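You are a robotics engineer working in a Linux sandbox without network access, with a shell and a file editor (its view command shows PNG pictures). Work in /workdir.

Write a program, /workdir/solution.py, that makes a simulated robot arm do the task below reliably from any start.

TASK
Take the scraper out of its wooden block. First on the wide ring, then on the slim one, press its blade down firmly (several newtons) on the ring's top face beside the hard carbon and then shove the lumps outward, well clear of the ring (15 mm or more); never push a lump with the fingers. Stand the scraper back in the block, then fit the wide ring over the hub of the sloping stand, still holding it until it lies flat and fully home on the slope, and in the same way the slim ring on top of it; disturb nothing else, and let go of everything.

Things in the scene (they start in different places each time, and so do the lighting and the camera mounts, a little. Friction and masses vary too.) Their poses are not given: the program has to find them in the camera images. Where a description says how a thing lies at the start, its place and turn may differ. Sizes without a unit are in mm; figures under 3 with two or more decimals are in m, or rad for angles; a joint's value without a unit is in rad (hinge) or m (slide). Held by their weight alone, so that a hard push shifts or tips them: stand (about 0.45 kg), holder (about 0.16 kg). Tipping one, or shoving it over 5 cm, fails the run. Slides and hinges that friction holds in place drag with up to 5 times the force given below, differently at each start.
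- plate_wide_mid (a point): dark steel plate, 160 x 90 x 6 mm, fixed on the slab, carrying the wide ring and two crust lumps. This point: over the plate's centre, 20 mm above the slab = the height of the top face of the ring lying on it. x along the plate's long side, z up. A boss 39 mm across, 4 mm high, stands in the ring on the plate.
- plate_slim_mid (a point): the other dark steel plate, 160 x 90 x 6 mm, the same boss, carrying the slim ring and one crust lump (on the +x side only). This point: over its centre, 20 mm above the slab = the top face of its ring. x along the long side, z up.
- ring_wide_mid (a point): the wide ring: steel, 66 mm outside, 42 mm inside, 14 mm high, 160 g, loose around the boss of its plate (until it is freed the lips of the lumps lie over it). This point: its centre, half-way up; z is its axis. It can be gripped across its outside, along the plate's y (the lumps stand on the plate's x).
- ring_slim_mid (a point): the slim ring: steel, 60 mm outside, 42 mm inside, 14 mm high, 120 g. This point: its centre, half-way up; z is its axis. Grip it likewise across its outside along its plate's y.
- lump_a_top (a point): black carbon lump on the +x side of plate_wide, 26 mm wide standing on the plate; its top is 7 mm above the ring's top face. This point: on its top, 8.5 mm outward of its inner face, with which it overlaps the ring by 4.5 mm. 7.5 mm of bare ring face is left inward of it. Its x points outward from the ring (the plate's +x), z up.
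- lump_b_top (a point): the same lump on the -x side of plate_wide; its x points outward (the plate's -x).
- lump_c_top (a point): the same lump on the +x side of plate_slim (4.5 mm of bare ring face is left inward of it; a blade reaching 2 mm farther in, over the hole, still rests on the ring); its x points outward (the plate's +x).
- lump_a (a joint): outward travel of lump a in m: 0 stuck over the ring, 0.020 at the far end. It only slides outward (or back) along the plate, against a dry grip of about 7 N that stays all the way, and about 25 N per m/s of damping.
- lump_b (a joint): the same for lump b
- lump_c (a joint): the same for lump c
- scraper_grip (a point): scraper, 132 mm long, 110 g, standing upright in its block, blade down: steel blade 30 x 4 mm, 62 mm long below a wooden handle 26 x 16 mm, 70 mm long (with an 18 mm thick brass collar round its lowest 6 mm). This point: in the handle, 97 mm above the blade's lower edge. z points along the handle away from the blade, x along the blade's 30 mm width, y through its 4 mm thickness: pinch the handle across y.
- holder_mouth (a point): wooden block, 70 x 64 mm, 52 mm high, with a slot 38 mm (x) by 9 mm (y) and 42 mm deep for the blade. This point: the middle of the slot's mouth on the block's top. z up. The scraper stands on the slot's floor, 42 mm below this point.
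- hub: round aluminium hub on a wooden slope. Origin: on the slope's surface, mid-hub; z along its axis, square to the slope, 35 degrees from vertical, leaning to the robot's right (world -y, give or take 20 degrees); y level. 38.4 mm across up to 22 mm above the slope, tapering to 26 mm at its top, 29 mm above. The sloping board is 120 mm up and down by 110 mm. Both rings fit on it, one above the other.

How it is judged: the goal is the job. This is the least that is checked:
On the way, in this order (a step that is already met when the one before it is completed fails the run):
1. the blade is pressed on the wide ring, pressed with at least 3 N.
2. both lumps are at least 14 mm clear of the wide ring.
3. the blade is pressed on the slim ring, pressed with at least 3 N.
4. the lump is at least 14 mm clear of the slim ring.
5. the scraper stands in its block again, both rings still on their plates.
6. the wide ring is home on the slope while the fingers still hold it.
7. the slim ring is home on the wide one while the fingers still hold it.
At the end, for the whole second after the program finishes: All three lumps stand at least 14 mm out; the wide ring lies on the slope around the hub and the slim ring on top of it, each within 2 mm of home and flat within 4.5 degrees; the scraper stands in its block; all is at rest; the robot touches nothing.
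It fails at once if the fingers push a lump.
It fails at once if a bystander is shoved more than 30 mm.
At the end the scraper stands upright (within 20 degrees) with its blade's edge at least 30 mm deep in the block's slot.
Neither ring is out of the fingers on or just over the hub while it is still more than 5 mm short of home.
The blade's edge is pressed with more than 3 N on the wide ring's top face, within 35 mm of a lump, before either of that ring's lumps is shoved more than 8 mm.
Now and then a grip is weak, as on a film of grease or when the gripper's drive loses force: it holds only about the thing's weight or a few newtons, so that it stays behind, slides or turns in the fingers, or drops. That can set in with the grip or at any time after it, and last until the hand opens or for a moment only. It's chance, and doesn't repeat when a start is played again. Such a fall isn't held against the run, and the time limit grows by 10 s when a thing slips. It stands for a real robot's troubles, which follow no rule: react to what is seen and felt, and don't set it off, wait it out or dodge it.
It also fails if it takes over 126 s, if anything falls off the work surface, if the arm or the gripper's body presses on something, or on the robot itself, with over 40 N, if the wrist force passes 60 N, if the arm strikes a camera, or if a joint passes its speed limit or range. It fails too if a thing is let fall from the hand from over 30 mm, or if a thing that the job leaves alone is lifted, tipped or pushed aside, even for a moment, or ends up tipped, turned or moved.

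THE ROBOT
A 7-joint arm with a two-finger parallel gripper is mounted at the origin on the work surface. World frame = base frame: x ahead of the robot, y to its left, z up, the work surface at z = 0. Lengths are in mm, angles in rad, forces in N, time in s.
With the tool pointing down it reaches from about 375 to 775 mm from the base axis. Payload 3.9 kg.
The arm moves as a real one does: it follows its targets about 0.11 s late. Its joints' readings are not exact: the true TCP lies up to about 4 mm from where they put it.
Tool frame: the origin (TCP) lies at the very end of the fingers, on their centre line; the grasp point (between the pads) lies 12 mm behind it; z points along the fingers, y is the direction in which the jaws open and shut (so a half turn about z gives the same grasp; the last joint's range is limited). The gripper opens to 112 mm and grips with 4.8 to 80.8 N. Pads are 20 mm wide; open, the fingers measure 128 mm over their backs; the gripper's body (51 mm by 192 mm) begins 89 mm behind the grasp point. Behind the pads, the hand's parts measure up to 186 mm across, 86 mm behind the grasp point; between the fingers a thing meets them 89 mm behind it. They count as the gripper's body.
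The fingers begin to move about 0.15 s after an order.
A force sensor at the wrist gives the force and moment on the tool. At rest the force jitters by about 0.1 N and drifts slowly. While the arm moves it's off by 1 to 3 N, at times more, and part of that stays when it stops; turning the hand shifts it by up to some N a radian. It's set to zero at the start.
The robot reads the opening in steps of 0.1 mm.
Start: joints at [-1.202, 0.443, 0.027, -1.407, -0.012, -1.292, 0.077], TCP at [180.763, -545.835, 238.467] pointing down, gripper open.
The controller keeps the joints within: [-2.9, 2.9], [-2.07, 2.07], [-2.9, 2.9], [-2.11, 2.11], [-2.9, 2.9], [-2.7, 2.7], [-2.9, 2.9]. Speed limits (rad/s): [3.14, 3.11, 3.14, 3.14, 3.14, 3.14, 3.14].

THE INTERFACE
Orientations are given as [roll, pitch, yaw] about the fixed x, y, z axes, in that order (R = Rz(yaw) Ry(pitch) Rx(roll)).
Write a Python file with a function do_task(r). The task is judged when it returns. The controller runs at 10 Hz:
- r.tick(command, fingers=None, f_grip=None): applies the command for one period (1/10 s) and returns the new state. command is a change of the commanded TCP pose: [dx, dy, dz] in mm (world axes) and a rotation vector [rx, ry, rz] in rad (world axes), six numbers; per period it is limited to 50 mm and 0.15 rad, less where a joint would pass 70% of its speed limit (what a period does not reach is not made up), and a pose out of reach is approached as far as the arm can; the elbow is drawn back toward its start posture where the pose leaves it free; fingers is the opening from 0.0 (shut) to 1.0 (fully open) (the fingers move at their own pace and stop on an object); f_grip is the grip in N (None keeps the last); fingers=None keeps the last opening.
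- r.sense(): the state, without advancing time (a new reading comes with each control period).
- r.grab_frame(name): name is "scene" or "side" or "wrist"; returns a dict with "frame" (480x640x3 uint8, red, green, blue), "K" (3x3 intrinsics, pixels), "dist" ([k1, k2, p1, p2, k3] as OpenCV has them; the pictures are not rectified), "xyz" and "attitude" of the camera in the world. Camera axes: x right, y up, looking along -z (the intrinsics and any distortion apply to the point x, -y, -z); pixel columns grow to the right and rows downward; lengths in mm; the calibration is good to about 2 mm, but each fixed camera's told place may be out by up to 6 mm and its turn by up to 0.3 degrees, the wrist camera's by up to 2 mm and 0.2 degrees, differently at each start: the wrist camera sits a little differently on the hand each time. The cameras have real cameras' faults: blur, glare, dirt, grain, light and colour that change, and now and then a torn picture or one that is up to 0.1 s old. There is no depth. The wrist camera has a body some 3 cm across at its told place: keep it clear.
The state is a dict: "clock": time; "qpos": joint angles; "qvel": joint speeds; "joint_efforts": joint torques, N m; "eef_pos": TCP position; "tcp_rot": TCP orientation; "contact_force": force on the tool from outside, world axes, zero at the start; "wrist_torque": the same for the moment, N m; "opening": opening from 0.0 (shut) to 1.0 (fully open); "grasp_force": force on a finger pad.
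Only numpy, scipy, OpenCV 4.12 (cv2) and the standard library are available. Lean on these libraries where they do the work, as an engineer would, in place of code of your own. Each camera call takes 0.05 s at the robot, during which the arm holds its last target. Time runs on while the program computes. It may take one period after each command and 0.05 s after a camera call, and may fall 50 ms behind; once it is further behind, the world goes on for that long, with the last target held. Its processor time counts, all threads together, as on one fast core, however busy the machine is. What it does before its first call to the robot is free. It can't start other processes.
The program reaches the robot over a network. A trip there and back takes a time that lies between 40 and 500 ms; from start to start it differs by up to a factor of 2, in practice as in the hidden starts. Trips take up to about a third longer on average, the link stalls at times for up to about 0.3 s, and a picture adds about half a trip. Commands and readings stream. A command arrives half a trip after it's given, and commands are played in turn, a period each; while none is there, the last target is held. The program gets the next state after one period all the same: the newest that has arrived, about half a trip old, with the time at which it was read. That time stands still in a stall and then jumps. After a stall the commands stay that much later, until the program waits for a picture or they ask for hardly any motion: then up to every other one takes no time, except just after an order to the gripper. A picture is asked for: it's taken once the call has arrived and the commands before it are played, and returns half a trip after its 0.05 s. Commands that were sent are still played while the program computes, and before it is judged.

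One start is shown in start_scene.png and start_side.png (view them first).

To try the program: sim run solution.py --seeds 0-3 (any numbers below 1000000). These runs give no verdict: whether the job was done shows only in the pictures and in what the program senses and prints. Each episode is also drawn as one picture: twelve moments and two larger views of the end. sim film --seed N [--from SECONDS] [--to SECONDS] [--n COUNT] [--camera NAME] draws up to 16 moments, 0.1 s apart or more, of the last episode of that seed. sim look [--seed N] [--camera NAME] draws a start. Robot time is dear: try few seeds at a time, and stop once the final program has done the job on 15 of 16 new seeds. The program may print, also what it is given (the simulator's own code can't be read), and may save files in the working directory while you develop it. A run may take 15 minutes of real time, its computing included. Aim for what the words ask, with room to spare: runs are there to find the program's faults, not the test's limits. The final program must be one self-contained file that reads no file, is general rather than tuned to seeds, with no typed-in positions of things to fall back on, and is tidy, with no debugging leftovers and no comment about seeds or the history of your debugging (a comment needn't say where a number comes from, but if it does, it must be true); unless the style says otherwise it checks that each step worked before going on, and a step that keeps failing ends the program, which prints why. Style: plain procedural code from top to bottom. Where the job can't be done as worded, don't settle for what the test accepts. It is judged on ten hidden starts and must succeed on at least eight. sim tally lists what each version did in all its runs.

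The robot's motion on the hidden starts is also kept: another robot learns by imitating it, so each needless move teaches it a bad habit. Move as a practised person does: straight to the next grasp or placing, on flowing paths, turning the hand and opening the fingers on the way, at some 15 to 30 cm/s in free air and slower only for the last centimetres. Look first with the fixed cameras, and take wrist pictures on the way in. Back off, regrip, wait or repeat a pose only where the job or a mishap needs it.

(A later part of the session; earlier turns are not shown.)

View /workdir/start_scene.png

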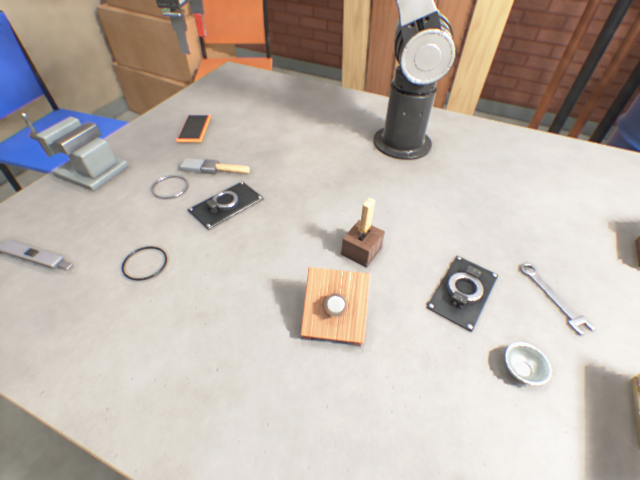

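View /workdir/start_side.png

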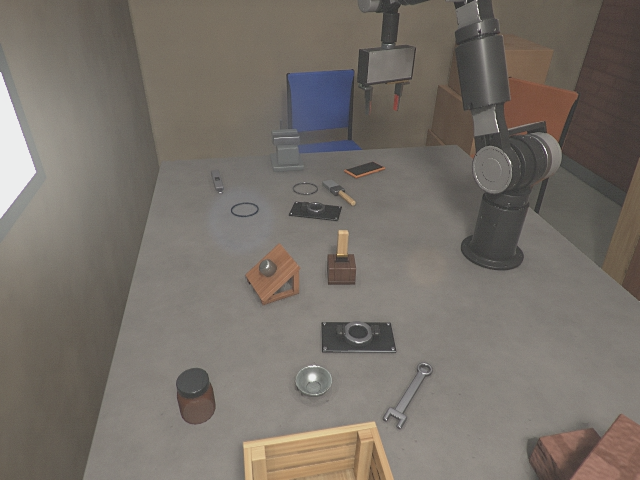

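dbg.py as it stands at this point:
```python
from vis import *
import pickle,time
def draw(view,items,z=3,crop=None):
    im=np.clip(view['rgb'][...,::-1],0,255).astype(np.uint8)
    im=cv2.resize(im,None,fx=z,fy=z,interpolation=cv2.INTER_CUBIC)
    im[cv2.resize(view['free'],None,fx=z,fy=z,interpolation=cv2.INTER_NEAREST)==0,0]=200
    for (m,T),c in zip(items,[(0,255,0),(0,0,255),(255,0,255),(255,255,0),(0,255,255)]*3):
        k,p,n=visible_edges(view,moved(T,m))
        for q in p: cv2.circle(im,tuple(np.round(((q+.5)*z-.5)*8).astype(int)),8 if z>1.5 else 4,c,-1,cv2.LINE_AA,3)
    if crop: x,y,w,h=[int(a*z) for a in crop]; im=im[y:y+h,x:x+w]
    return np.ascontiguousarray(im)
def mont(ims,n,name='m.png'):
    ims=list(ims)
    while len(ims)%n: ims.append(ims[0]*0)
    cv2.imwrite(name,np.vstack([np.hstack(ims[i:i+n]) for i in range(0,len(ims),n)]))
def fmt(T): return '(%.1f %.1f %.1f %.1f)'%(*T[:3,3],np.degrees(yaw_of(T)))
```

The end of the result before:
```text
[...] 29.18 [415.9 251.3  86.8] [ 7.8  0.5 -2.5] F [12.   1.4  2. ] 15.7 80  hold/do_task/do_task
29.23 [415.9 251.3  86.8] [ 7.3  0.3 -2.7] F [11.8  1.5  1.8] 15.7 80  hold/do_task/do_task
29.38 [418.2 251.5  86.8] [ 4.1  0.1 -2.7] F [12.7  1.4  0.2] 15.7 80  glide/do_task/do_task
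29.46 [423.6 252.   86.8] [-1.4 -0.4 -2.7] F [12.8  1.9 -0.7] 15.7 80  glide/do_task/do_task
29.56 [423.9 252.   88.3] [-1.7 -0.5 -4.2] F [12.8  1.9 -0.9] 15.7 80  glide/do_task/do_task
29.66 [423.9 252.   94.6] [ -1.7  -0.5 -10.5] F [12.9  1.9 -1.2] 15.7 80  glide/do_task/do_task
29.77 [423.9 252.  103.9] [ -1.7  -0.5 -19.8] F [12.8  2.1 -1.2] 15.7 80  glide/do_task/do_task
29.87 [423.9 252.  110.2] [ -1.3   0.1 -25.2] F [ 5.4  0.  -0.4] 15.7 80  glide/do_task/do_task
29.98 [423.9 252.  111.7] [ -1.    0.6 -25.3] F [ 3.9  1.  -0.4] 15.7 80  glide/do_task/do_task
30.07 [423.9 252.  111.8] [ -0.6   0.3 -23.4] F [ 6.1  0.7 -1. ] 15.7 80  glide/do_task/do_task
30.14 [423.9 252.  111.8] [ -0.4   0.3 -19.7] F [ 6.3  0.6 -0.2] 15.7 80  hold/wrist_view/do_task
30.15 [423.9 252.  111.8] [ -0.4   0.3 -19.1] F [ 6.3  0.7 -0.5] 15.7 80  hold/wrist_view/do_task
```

```bash
cd /workdir; cat > t4.py <<'E'
from dbg import *
import glob,os,sys
log,pics=pickle.load(open(max(glob.glob('runs/*'),key=os.path.getmtime),'rb'))
np.set_printoptions(suppress=True,linewidth=220)
rest=pics[4][2]['contact_force'];rt=pics[4][2]['wrist_torque']
for T,f,g,s,n in log[::2]:
    if 13.5<s['clock']<20.3 or 23.5<s['clock']<30:
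        M=pose(s['eef_pos'],from_rpy(s['tcp_rot']))
        print('%.2f'%s['clock'],T[0].round(1),(place(M,(0,0,69.6))-[464,256,0]).round(1),np.degrees(wrap(s['tcp_rot']-[np.pi,0,0])).round(1),(s['contact_force']-rest).round(1),(s['wrist_torque']-rt).round(2),s['joint_efforts'].round(1),s['qpos'].round(3))
mont([cv2.resize(p[1]['frame'][100:400,100:520,::-1],None,fx=2,fy=2) for p in pics[3:]],2)
E
python3 t4.py; sim film --seed 0 --from 13 --to 30 --camera side
```

View /workdir/m.png

```text
13.54 480.8 [22.8  1.5 21.7] [-5.  -0.1 95.2] [-0.3  0.1 -0.3] [-0.06  0.13 -0.03] [  9.9 -16.3  -7.5  16.8   1.2   1.6  -0.5] [ 0.538  0.474  0.067 -1.8   -0.1   -0.794 -0.998]
13.75 480.8 [22.8  1.5 20.5] [-5.  -0.1 95.2] [-0.1 -0.1 -0.3] [-0.06  0.13 -0.05] [  9.9 -16.4  -7.6  16.8   1.2   1.6  -0.5] [ 0.545  0.477  0.057 -1.799 -0.094 -0.791 -1.003]
13.94 480.8 [23.4  1.6 20.1] [-5.1 -0.1 95.2] [-1.7 -0.6  8.9] [-0.11  0.32 -0.05] [  9.8 -12.1  -7.3  14.8   1.4   1.9  -0.5] [ 0.551  0.48   0.049 -1.797 -0.09  -0.789 -1.007]
14.14 480.8 [24.3  1.9 20.1] [-5.2 -0.1 95.2] [-2.8 -0.8 16.5] [-0.18  0.47 -0.04] [ 9.6 -8.3 -7.  12.8  1.6  2.2 -0.5] [ 0.557  0.481  0.04  -1.795 -0.085 -0.787 -1.011]
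14.33 480.8 [24.8  2.1 20. ] [-5.2 -0.1 95.2] [-3.3 -1.  19.5] [-0.2   0.54 -0.04] [ 9.6 -7.  -6.8 12.2  1.7  2.2 -0.5] [ 0.563  0.483  0.033 -1.793 -0.081 -0.786 -1.015]
14.53 480.8 [24.9  2.1 20. ] [-5.2 -0.1 95.2] [-3.4 -1.1 19.4] [-0.22  0.54 -0.06] [ 9.6 -7.1 -6.8 12.2  1.7  2.2 -0.5] [ 0.568  0.484  0.026 -1.792 -0.076 -0.786 -1.019]
14.74 480.8 [24.9  2.1 20. ] [-5.3 -0.1 95.2] [-3.5 -1.2 19.4] [-0.24  0.59 -0.05] [ 9.5 -7.1 -6.8 12.3  1.7  2.2 -0.5] [ 0.573  0.486  0.019 -1.79  -0.072 -0.785 -1.023]
14.91 481.6 [24.8  2.1 20. ] [-5.3 -0.1 95.2] [-3.7 -1.2 19.6] [-0.25  0.62 -0.05] [ 9.5 -7.1 -6.8 12.3  1.7  2.2 -0.5] [ 0.577  0.487  0.014 -1.789 -0.068 -0.786 -1.026]
15.13 483.2 [24.9  2.2 20. ] [-5.3 -0.2 95.2] [-3.8 -1.2 19.9] [-0.27  0.68 -0.05] [ 9.5 -7.1 -6.8 12.4  1.6  2.1 -0.5] [ 0.581  0.488  0.008 -1.787 -0.064 -0.785 -1.03 ]
15.35 484.7 [25.8  2.5 20. ] [-5.3 -0.2 95.2] [-3.1 -1.2 18.3] [-0.2   0.52 -0.06] [ 9.3 -7.3 -6.9 12.6  1.6  1.6 -0.5] [ 0.585  0.49   0.003 -1.784 -0.06  -0.785 -1.034]
15.55 486.3 [27.6  3.  20. ] [-5.3 -0.2 95.2] [-8.5 -2.8 24.8] [-0.63  1.92 -0.08] [ 8.9 -6.  -6.9 13.6  1.3  1.  -0.5] [ 0.586  0.493 -0.001 -1.779 -0.057 -0.786 -1.038]
15.74 487.9 [27.7  3.  20. ] [-5.2 -0.2 95.2] [-10.9  -2.3  27.9] [-0.5   2.69 -0.05] [ 8.  -4.6 -7.6 14.4  0.8  2.  -0.5] [ 0.588  0.495 -0.004 -1.775 -0.053 -0.79  -1.041]
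15.94 489.5 [27.8  3.  19.9] [-5.  -0.2 95.2] [-14.8  -2.1  31.9] [-0.48  3.65 -0.05] [ 7.2 -3.1 -8.2 15.   0.3  3.  -0.5] [ 0.589  0.498 -0.007 -1.771 -0.05  -0.795 -1.045]
16.15 491.1 [27.9  3.  19.9] [-4.9 -0.1 95.2] [-18.4  -2.2  36.2] [-0.45  4.66 -0.04] [ 6.3 -1.7 -8.9 15.7 -0.1  4.1 -0.5] [ 0.59   0.501 -0.01  -1.766 -0.046 -0.8   -1.049]
16.34 492.7 [29.   3.1 19.9] [-4.8 -0.1 95.2] [-18.6  -2.4  36. ] [-0.49  4.74 -0.04] [ 6.2 -1.9 -8.9 15.9 -0.2  4.2 -0.5] [ 0.591  0.503 -0.013 -1.761 -0.044 -0.802 -1.052]
16.54 494.3 [30.7  3.3 19.9] [-4.8 -0.1 95.2] [-18.5  -2.1  35.4] [-0.48  4.72 -0.05] [ 6.2 -2.2 -9.  15.9 -0.2  4.1 -0.5] [ 0.591  0.506 -0.015 -1.756 -0.042 -0.804 -1.055]
16.73 495.9 [32.2  3.4 19.8] [-4.8 -0.1 95.2] [-18.4  -1.6  35.1] [-0.46  4.71 -0.05] [ 6.2 -2.7 -9.1 16.1 -0.2  4.1 -0.5] [ 0.592  0.509 -0.017 -1.751 -0.04  -0.806 -1.058]
16.94 497.5 [33.6  3.6 19.7] [-4.8 -0.1 95.2] [-18.   -2.   32.8] [-0.46  4.65 -0.05] [ 6.1 -3.6 -9.2 16.4 -0.2  4.  -0.5] [ 0.592  0.513 -0.019 -1.746 -0.038 -0.807 -1.061]
17.14 499.1 [34.8  3.8 19.1] [-4.8 -0.1 95.2] [-16.8  -1.3  27.4] [-0.47  4.47 -0.07] [ 5.5 -6.5 -9.5 17.7 -0.3  3.9 -0.6] [ 0.592  0.516 -0.021 -1.742 -0.036 -0.809 -1.064]
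17.33 500.7 [35.  3. 16.] [-4.6  0.  95.3] [-7.9 -1.2 -0. ] [-0.35  2.41 -0.07] [  4.8 -20.3  -9.6  21.8  -0.    3.   -0.5] [ 0.592  0.523 -0.023 -1.74  -0.036 -0.808 -1.066]
17.54 502.3 [35.2  3.2 15.1] [-4.4  0.  95.3] [-11.9  -1.7   0.4] [-0.47  3.57 -0.07] [  3.6 -20.2 -10.2  24.   -0.6   3.   -0.5] [ 0.592  0.526 -0.024 -1.737 -0.033 -0.81  -1.069]
17.71 503.9 [36.   3.3 15. ] [-4.4  0.  95.3] [-12.6  -2.1   0.5] [-0.56  3.64 -0.09] [  2.4 -20.4 -10.1  24.3  -0.6   3.1  -0.6] [ 0.592  0.529 -0.025 -1.733 -0.032 -0.812 -1.071]
17.93 505.5 [37.5  3.5 14.9] [-4.4  0.1 95.3] [-12.1  -2.3   0.2] [-0.73  3.63 -0.11] [  0.6 -20.7  -9.7  24.6  -0.4   3.2  -0.5] [ 0.592  0.532 -0.026 -1.728 -0.031 -0.815 -1.074]
18.13 507.1 [38.8  3.8 14.8] [-4.4  0.1 95.4] [-12.2  -3.    0.2] [-0.89  3.61 -0.12] [ -1.4 -21.1  -9.5  24.9  -0.4   3.3  -0.6] [ 0.592  0.535 -0.027 -1.723 -0.03  -0.817 -1.076]
18.34 508.6 [40.1  4.1 14.7] [-4.3  0.1 95.4] [-11.9  -3.6  -0.4] [-1.    3.6  -0.15] [ -3.6 -21.5  -9.2  25.2  -0.3   3.4  -0.6] [ 0.592  0.537 -0.028 -1.719 -0.03  -0.819 -1.078]
18.52 510.2 [41.2  4.6 14.6] [-4.3  0.1 95.4] [-12.   -3.7  -0.7] [-1.04  3.61 -0.14] [ -5.8 -21.8  -9.2  25.3  -0.3   3.4  -0.6] [ 0.592  0.54  -0.029 -1.715 -0.029 -0.821 -1.08 ]
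18.73 511.8 [42.4  5.2 14.5] [-4.3  0.1 95.5] [-12.   -3.5  -1.1] [-1.05  3.62 -0.16] [ -8.3 -22.1  -9.2  25.4  -0.3   3.5  -0.6] [ 0.592  0.543 -0.029 -1.71  -0.028 -0.823 -1.081]
18.93 512.6 [43.8  6.  14.5] [-4.3  0.1 95.6] [-11.8  -3.5  -1.4] [-1.04  3.63 -0.16] [-11.2 -22.2  -9.3  25.5  -0.3   3.5  -0.6] [ 0.592  0.545 -0.03  -1.705 -0.028 -0.825 -1.083]
19.13 512.6 [45.1  6.7 14.5] [-4.3  0.1 95.6] [-12.   -3.6  -1.1] [-0.97  3.64 -0.15] [-11.6 -22.3  -9.4  25.4  -0.4   3.4  -0.6] [ 0.591  0.548 -0.03  -1.701 -0.027 -0.827 -1.085]
19.32 510.4 [46.4  6.8 14.5] [-4.3  0.1 95.6] [-11.7  -3.4  -1.1] [-1.03  3.57 -0.17] [-10.7 -22.9 -10.4  25.   -0.2   3.4  -0.6] [ 0.59   0.55  -0.03  -1.697 -0.027 -0.828 -1.086]
19.52 504.7 [46.5  6.8 14.5] [-4.3  0.1 95.6] [-11.8  -2.2  -1.7] [-0.64  3.63 -0.12] [ -9.1 -22.7 -10.2  25.   -0.6   3.4  -0.6] [ 0.59   0.55  -0.031 -1.697 -0.025 -0.828 -1.087]
19.74 504.7 [46.6  6.7 14.5] [-4.3  0.  95.5] [-11.8   0.1  -1.5] [-0.01  3.59 -0.07] [  6.  -43.2 -11.9  10.3  -1.    4.8  -0.2] [ 0.59   0.55  -0.032 -1.697 -0.024 -0.828 -1.087]
19.94 504.7 [46.3  4.9 14.7] [-4.6 -0.  95.3] [-3.4 -0.7 -1.7] [-0.15  1.08 -0.06] [  8.5 -58.8  -8.6   8.4  -0.8   1.5   0.5] [ 0.593  0.546 -0.037 -1.706 -0.024 -0.818 -1.085]
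20.14 504.7 [45.7  3.9 28.3] [-4.9 -0.1 95.2] [ 0.  -1.1 -0.6] [-0.09  0.13 -0.05] [  7.9 -51.1  -8.   18.4  -1.7  -1.1   0.5] [ 0.593  0.523 -0.038 -1.702 -0.024 -0.841 -1.085]
23.67 447.8 [-22.2  -2.4  21.7] [ 5.  -0.1 95.2] [-0.7  0.1  0.2] [ 0.   -0.11  0.04] [  7.6 -18.3  -8.5   5.1   1.3   1.1  -0.5] [ 0.56   0.53   0.004 -1.695  0.048 -0.995 -1.126]
23.87 447.8 [-21.7  -3.3  20.6] [ 5.  -0.1 95.1] [-0.5  0.   3.1] [0.03 0.03 0.04] [ 11.5 -17.9  -7.8   4.8   1.5   1.2  -0.5] [ 0.56   0.532  0.002 -1.696  0.048 -0.992 -1.126]
24.05 447.8 [-21.6  -3.2  20.5] [ 5.  -0.1 95.1] [-1.  -1.2 11.6] [-0.31  0.42  0.07] [  9.8 -13.2  -6.8   2.9   1.6   2.1  -0.5] [ 0.561  0.532  0.001 -1.696  0.048 -0.991 -1.126]
24.06 447.8 [-21.6  -3.2  20.5] [ 5.  -0.1 95.1] [-1.1 -1.3 11.8] [-0.3   0.45  0.08] [  9.9 -13.1  -6.8   2.8   1.7   2.1  -0.5] [ 0.561  0.532  0.001 -1.696  0.048 -0.991 -1.126]
24.43 447.8 [-21.5  -3.2  20.4] [ 4.9 -0.1 95.2] [-2.4 -1.7 20.9] [-0.38  1.11  0.08] [ 9.7 -9.2 -6.6  1.2  1.8  3.  -0.5] [ 0.561  0.532  0.    -1.695  0.048 -0.991 -1.127]
24.66 447.8 [-21.5  -3.2  20.4] [ 4.9 -0.1 95.2] [-2.5 -1.5 20.5] [-0.37  1.12  0.09] [ 9.7 -9.1 -6.7  1.3  1.9  2.9 -0.5] [ 0.562  0.532 -0.    -1.695  0.048 -0.991 -1.127]
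24.86 447.8 [-21.5  -3.2  20.4] [ 4.9 -0.1 95.2] [-2.5 -1.5 20.2] [-0.34  1.12  0.08] [ 9.6 -8.9 -6.8  1.4  2.   2.9 -0.5] [ 0.562  0.532 -0.    -1.695  0.048 -0.991 -1.127]
25.07 446.2 [-21.5  -3.2  20.4] [ 4.9 -0.  95.2] [-2.6 -1.4 19.9] [-0.32  1.13  0.06] [ 9.6 -8.8 -6.8  1.5  2.   2.9 -0.5] [ 0.562  0.532 -0.    -1.695  0.048 -0.991 -1.127]
25.27 444.6 [-21.5  -3.2  20.4] [ 4.9 -0.1 95.1] [-2.4 -1.7 19.9] [-0.39  1.04  0.08] [10.  -8.7 -6.6  1.5  1.7  2.9 -0.5] [ 0.562  0.532 -0.001 -1.695  0.048 -0.991 -1.127]
25.48 443.0 [-21.5  -3.2  20.2] [ 4.9 -0.1 95.2] [-1.2 -1.8 33.1] [-0.43  1.07  0.08] [ 10.2 -16.6  -5.6  -2.5   2.    2.9  -0.3] [ 0.563  0.532 -0.002 -1.696  0.048 -0.99  -1.127]
25.64 441.4 [-21.5  -3.2  20.1] [ 4.8 -0.  95.2] [-0.5 -2.  46.9] [-0.48  1.11  0.08] [ 10.6 -23.1  -4.7  -6.7   2.3   3.   -0.1] [ 0.564  0.532 -0.003 -1.697  0.048 -0.988 -1.127]
25.85 439.8 [-21.7  -3.2  20.1] [ 4.7 -0.  95.2] [ 1.4 -2.4 50.4] [-0.55  0.64  0.06] [ 11.2 -23.8  -3.9  -8.6   2.6   2.5   0.2] [ 0.566  0.531 -0.004 -1.7    0.048 -0.985 -1.127]
26.07 438.2 [-21.9  -3.2  20.1] [ 4.6 -0.1 95.2] [ 3.6 -2.6 48.8] [-0.59 -0.12  0.07] [ 11.9 -24.2  -3.4  -9.4   3.    1.6   0.5] [ 0.568  0.528 -0.005 -1.704  0.048 -0.98  -1.127]
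26.27 436.6 [-22.2  -3.2  20.1] [ 4.4 -0.1 95.2] [ 5.7 -2.7 46.7] [-0.62 -0.91  0.04] [ 12.5 -24.6  -3.  -10.2   3.4   0.7   0.5] [ 0.57   0.526 -0.006 -1.708  0.048 -0.976 -1.127]
26.48 435.0 [-22.4  -3.1  20.2] [ 4.2 -0.1 95.2] [ 8.2 -2.9 44.3] [-0.6  -1.58  0.06] [ 13.2 -25.   -2.5 -11.    3.8  -0.1   0.5] [ 0.571  0.524 -0.008 -1.711  0.048 -0.972 -1.126]
26.67 433.5 [-23.6  -3.   20.2] [ 4.2 -0.2 95.3] [ 6.9 -1.2 45.5] [-0.26 -1.38  0.05] [ 12.7 -24.8  -3.2 -11.4   4.1  -0.3   0.5] [ 0.573  0.522 -0.008 -1.715  0.048 -0.97  -1.125]
26.86 431.9 [-24.8  -2.9  20.2] [ 4.2 -0.1 95.3] [ 8.3 -0.8 43.4] [-0.08 -1.59  0.04] [ 12.2 -24.8  -3.6 -11.6   4.5  -0.6   0.5] [ 0.575  0.519 -0.008 -1.719  0.048 -0.967 -1.124]
26.92 430.3 [-25.6  -2.8  20.2] [ 4.2 -0.2 95.3] [ 7.3 -0.6 44.9] [-0.07 -1.45  0.01] [ 12.  -24.6  -3.7 -11.4   4.1  -0.2   0.5] [ 0.576  0.519 -0.009 -1.72   0.049 -0.967 -1.124]
27.25 428.7 [-26.5  -2.8  20.2] [ 4.  -0.2 95.3] [11.  -1.  41.7] [-0.14 -2.63  0.01] [ 13.1 -25.3  -2.9 -12.5   4.6  -1.5   0.5] [ 0.579  0.515 -0.011 -1.727  0.049 -0.961 -1.123]
27.47 427.1 [-26.7  -2.7  20.2] [ 3.8 -0.2 95.3] [13.2 -0.9 40. ] [-0.18 -3.36  0.01] [ 13.8 -25.8  -2.4 -13.3   5.   -2.4   0.5] [ 0.581  0.513 -0.012 -1.73   0.049 -0.957 -1.122]
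27.64 425.5 [-26.8  -2.7  20.2] [ 3.7 -0.3 95.3] [15.4 -1.  37.9] [-0.23 -4.12 -0.01] [ 14.5 -26.3  -1.9 -14.    5.4  -3.2   0.5] [ 0.582  0.511 -0.013 -1.733  0.049 -0.953 -1.121]
27.88 423.9 [-26.9  -2.7  20.3] [ 3.5 -0.3 95.3] [18.4 -1.3 35.1] [-0.27 -5.09 -0.03] [ 15.4 -27.   -1.3 -14.9   5.9  -4.2   0.5] [ 0.584  0.509 -0.014 -1.737  0.049 -0.948 -1.12 ]
28.07 422.3 [-28.2  -2.8  20.3] [ 3.5 -0.3 95.3] [18.  -0.6 35.3] [-0.05 -4.95 -0.02] [ 14.9 -26.9  -1.8 -14.9   6.2  -4.2   0.5] [ 0.586  0.507 -0.015 -1.741  0.049 -0.946 -1.12 ]
28.27 420.7 [-30.1  -2.9  20.2] [ 3.5 -0.3 95.3] [17.3 -0.4 35. ] [-0.06 -4.83 -0.03] [ 14.8 -26.9  -1.8 -14.7   6.   -4.1   0.5] [ 0.589  0.504 -0.016 -1.745  0.05  -0.945 -1.119]
28.42 419.1 [-31.7  -3.   20.1] [ 3.6 -0.3 95.3] [16.4 -0.2 35.9] [-0.04 -4.55 -0.01] [ 14.5 -26.9  -2.1 -14.4   5.8  -3.8   0.4] [ 0.59   0.503 -0.016 -1.748  0.051 -0.944 -1.118]
28.42 417.5 [-31.7  -3.   20.1] [ 3.6 -0.3 95.3] [16.4 -0.2 35.9] [-0.04 -4.55 -0.01] [ 14.5 -26.9  -2.1 -14.4   5.8  -3.8   0.4] [ 0.59   0.503 -0.016 -1.748  0.051 -0.944 -1.118]
28.88 415.9 [-42.7  -4.3  16.4] [ 4.3 -0.2 95.3] [11.6  1.4  1.4] [ 0.43 -3.65 -0.02] [ 12.2 -36.6  -5.   -2.4   3.4  -3.1   0.5] [ 0.596  0.501 -0.017 -1.765  0.057 -0.942 -1.117]
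29.05 415.9 [-44.3  -4.5  15.6] [ 4.4 -0.1 95.3] [12.1  1.1  1.6] [ 0.3  -3.69 -0.02] [ 12.7 -43.1  -6.3  -2.6   3.6  -3.1   0.5] [ 0.598  0.501 -0.017 -1.768  0.057 -0.941 -1.116]
29.23 415.9 [-46.2  -4.7  14.7] [ 4.5 -0.1 95.3] [12.   1.3  1.2] [ 0.49 -3.62 -0.03] [ 12.4 -47.2  -5.7  -2.6   3.4  -3.2   0.5] [ 0.6    0.5   -0.018 -1.772  0.058 -0.939 -1.115]
29.46 423.6 [-47.2  -4.8  14.7] [ 4.4 -0.1 95.3] [13.   1.7 -1.2] [ 0.49 -3.99 -0.01] [ 12.3 -45.7  -5.5  -2.4   3.6  -3.6   0.5] [ 0.602  0.498 -0.019 -1.776  0.059 -0.936 -1.115]
29.66 423.9 [-47.2  -4.8  14.7] [ 4.4 -0.1 95.3] [13.1  1.7 -1.7] [ 0.54 -4.   -0.02] [ 12.1 -44.9  -5.8  -2.1   3.8  -3.6   0.4] [ 0.602  0.498 -0.019 -1.776  0.059 -0.936 -1.115]
29.87 423.9 [-46.9  -4.3  15.7] [ 4.5 -0.1 95.3] [ 5.6 -0.2 -1. ] [-0.01 -1.79  0.02] [-10.4 -12.5  -3.   14.2   2.5  -3.8  -0.5] [ 0.603  0.499 -0.019 -1.772  0.059 -0.941 -1.115]
picture: /workdir/pics/part_0_0.png
```

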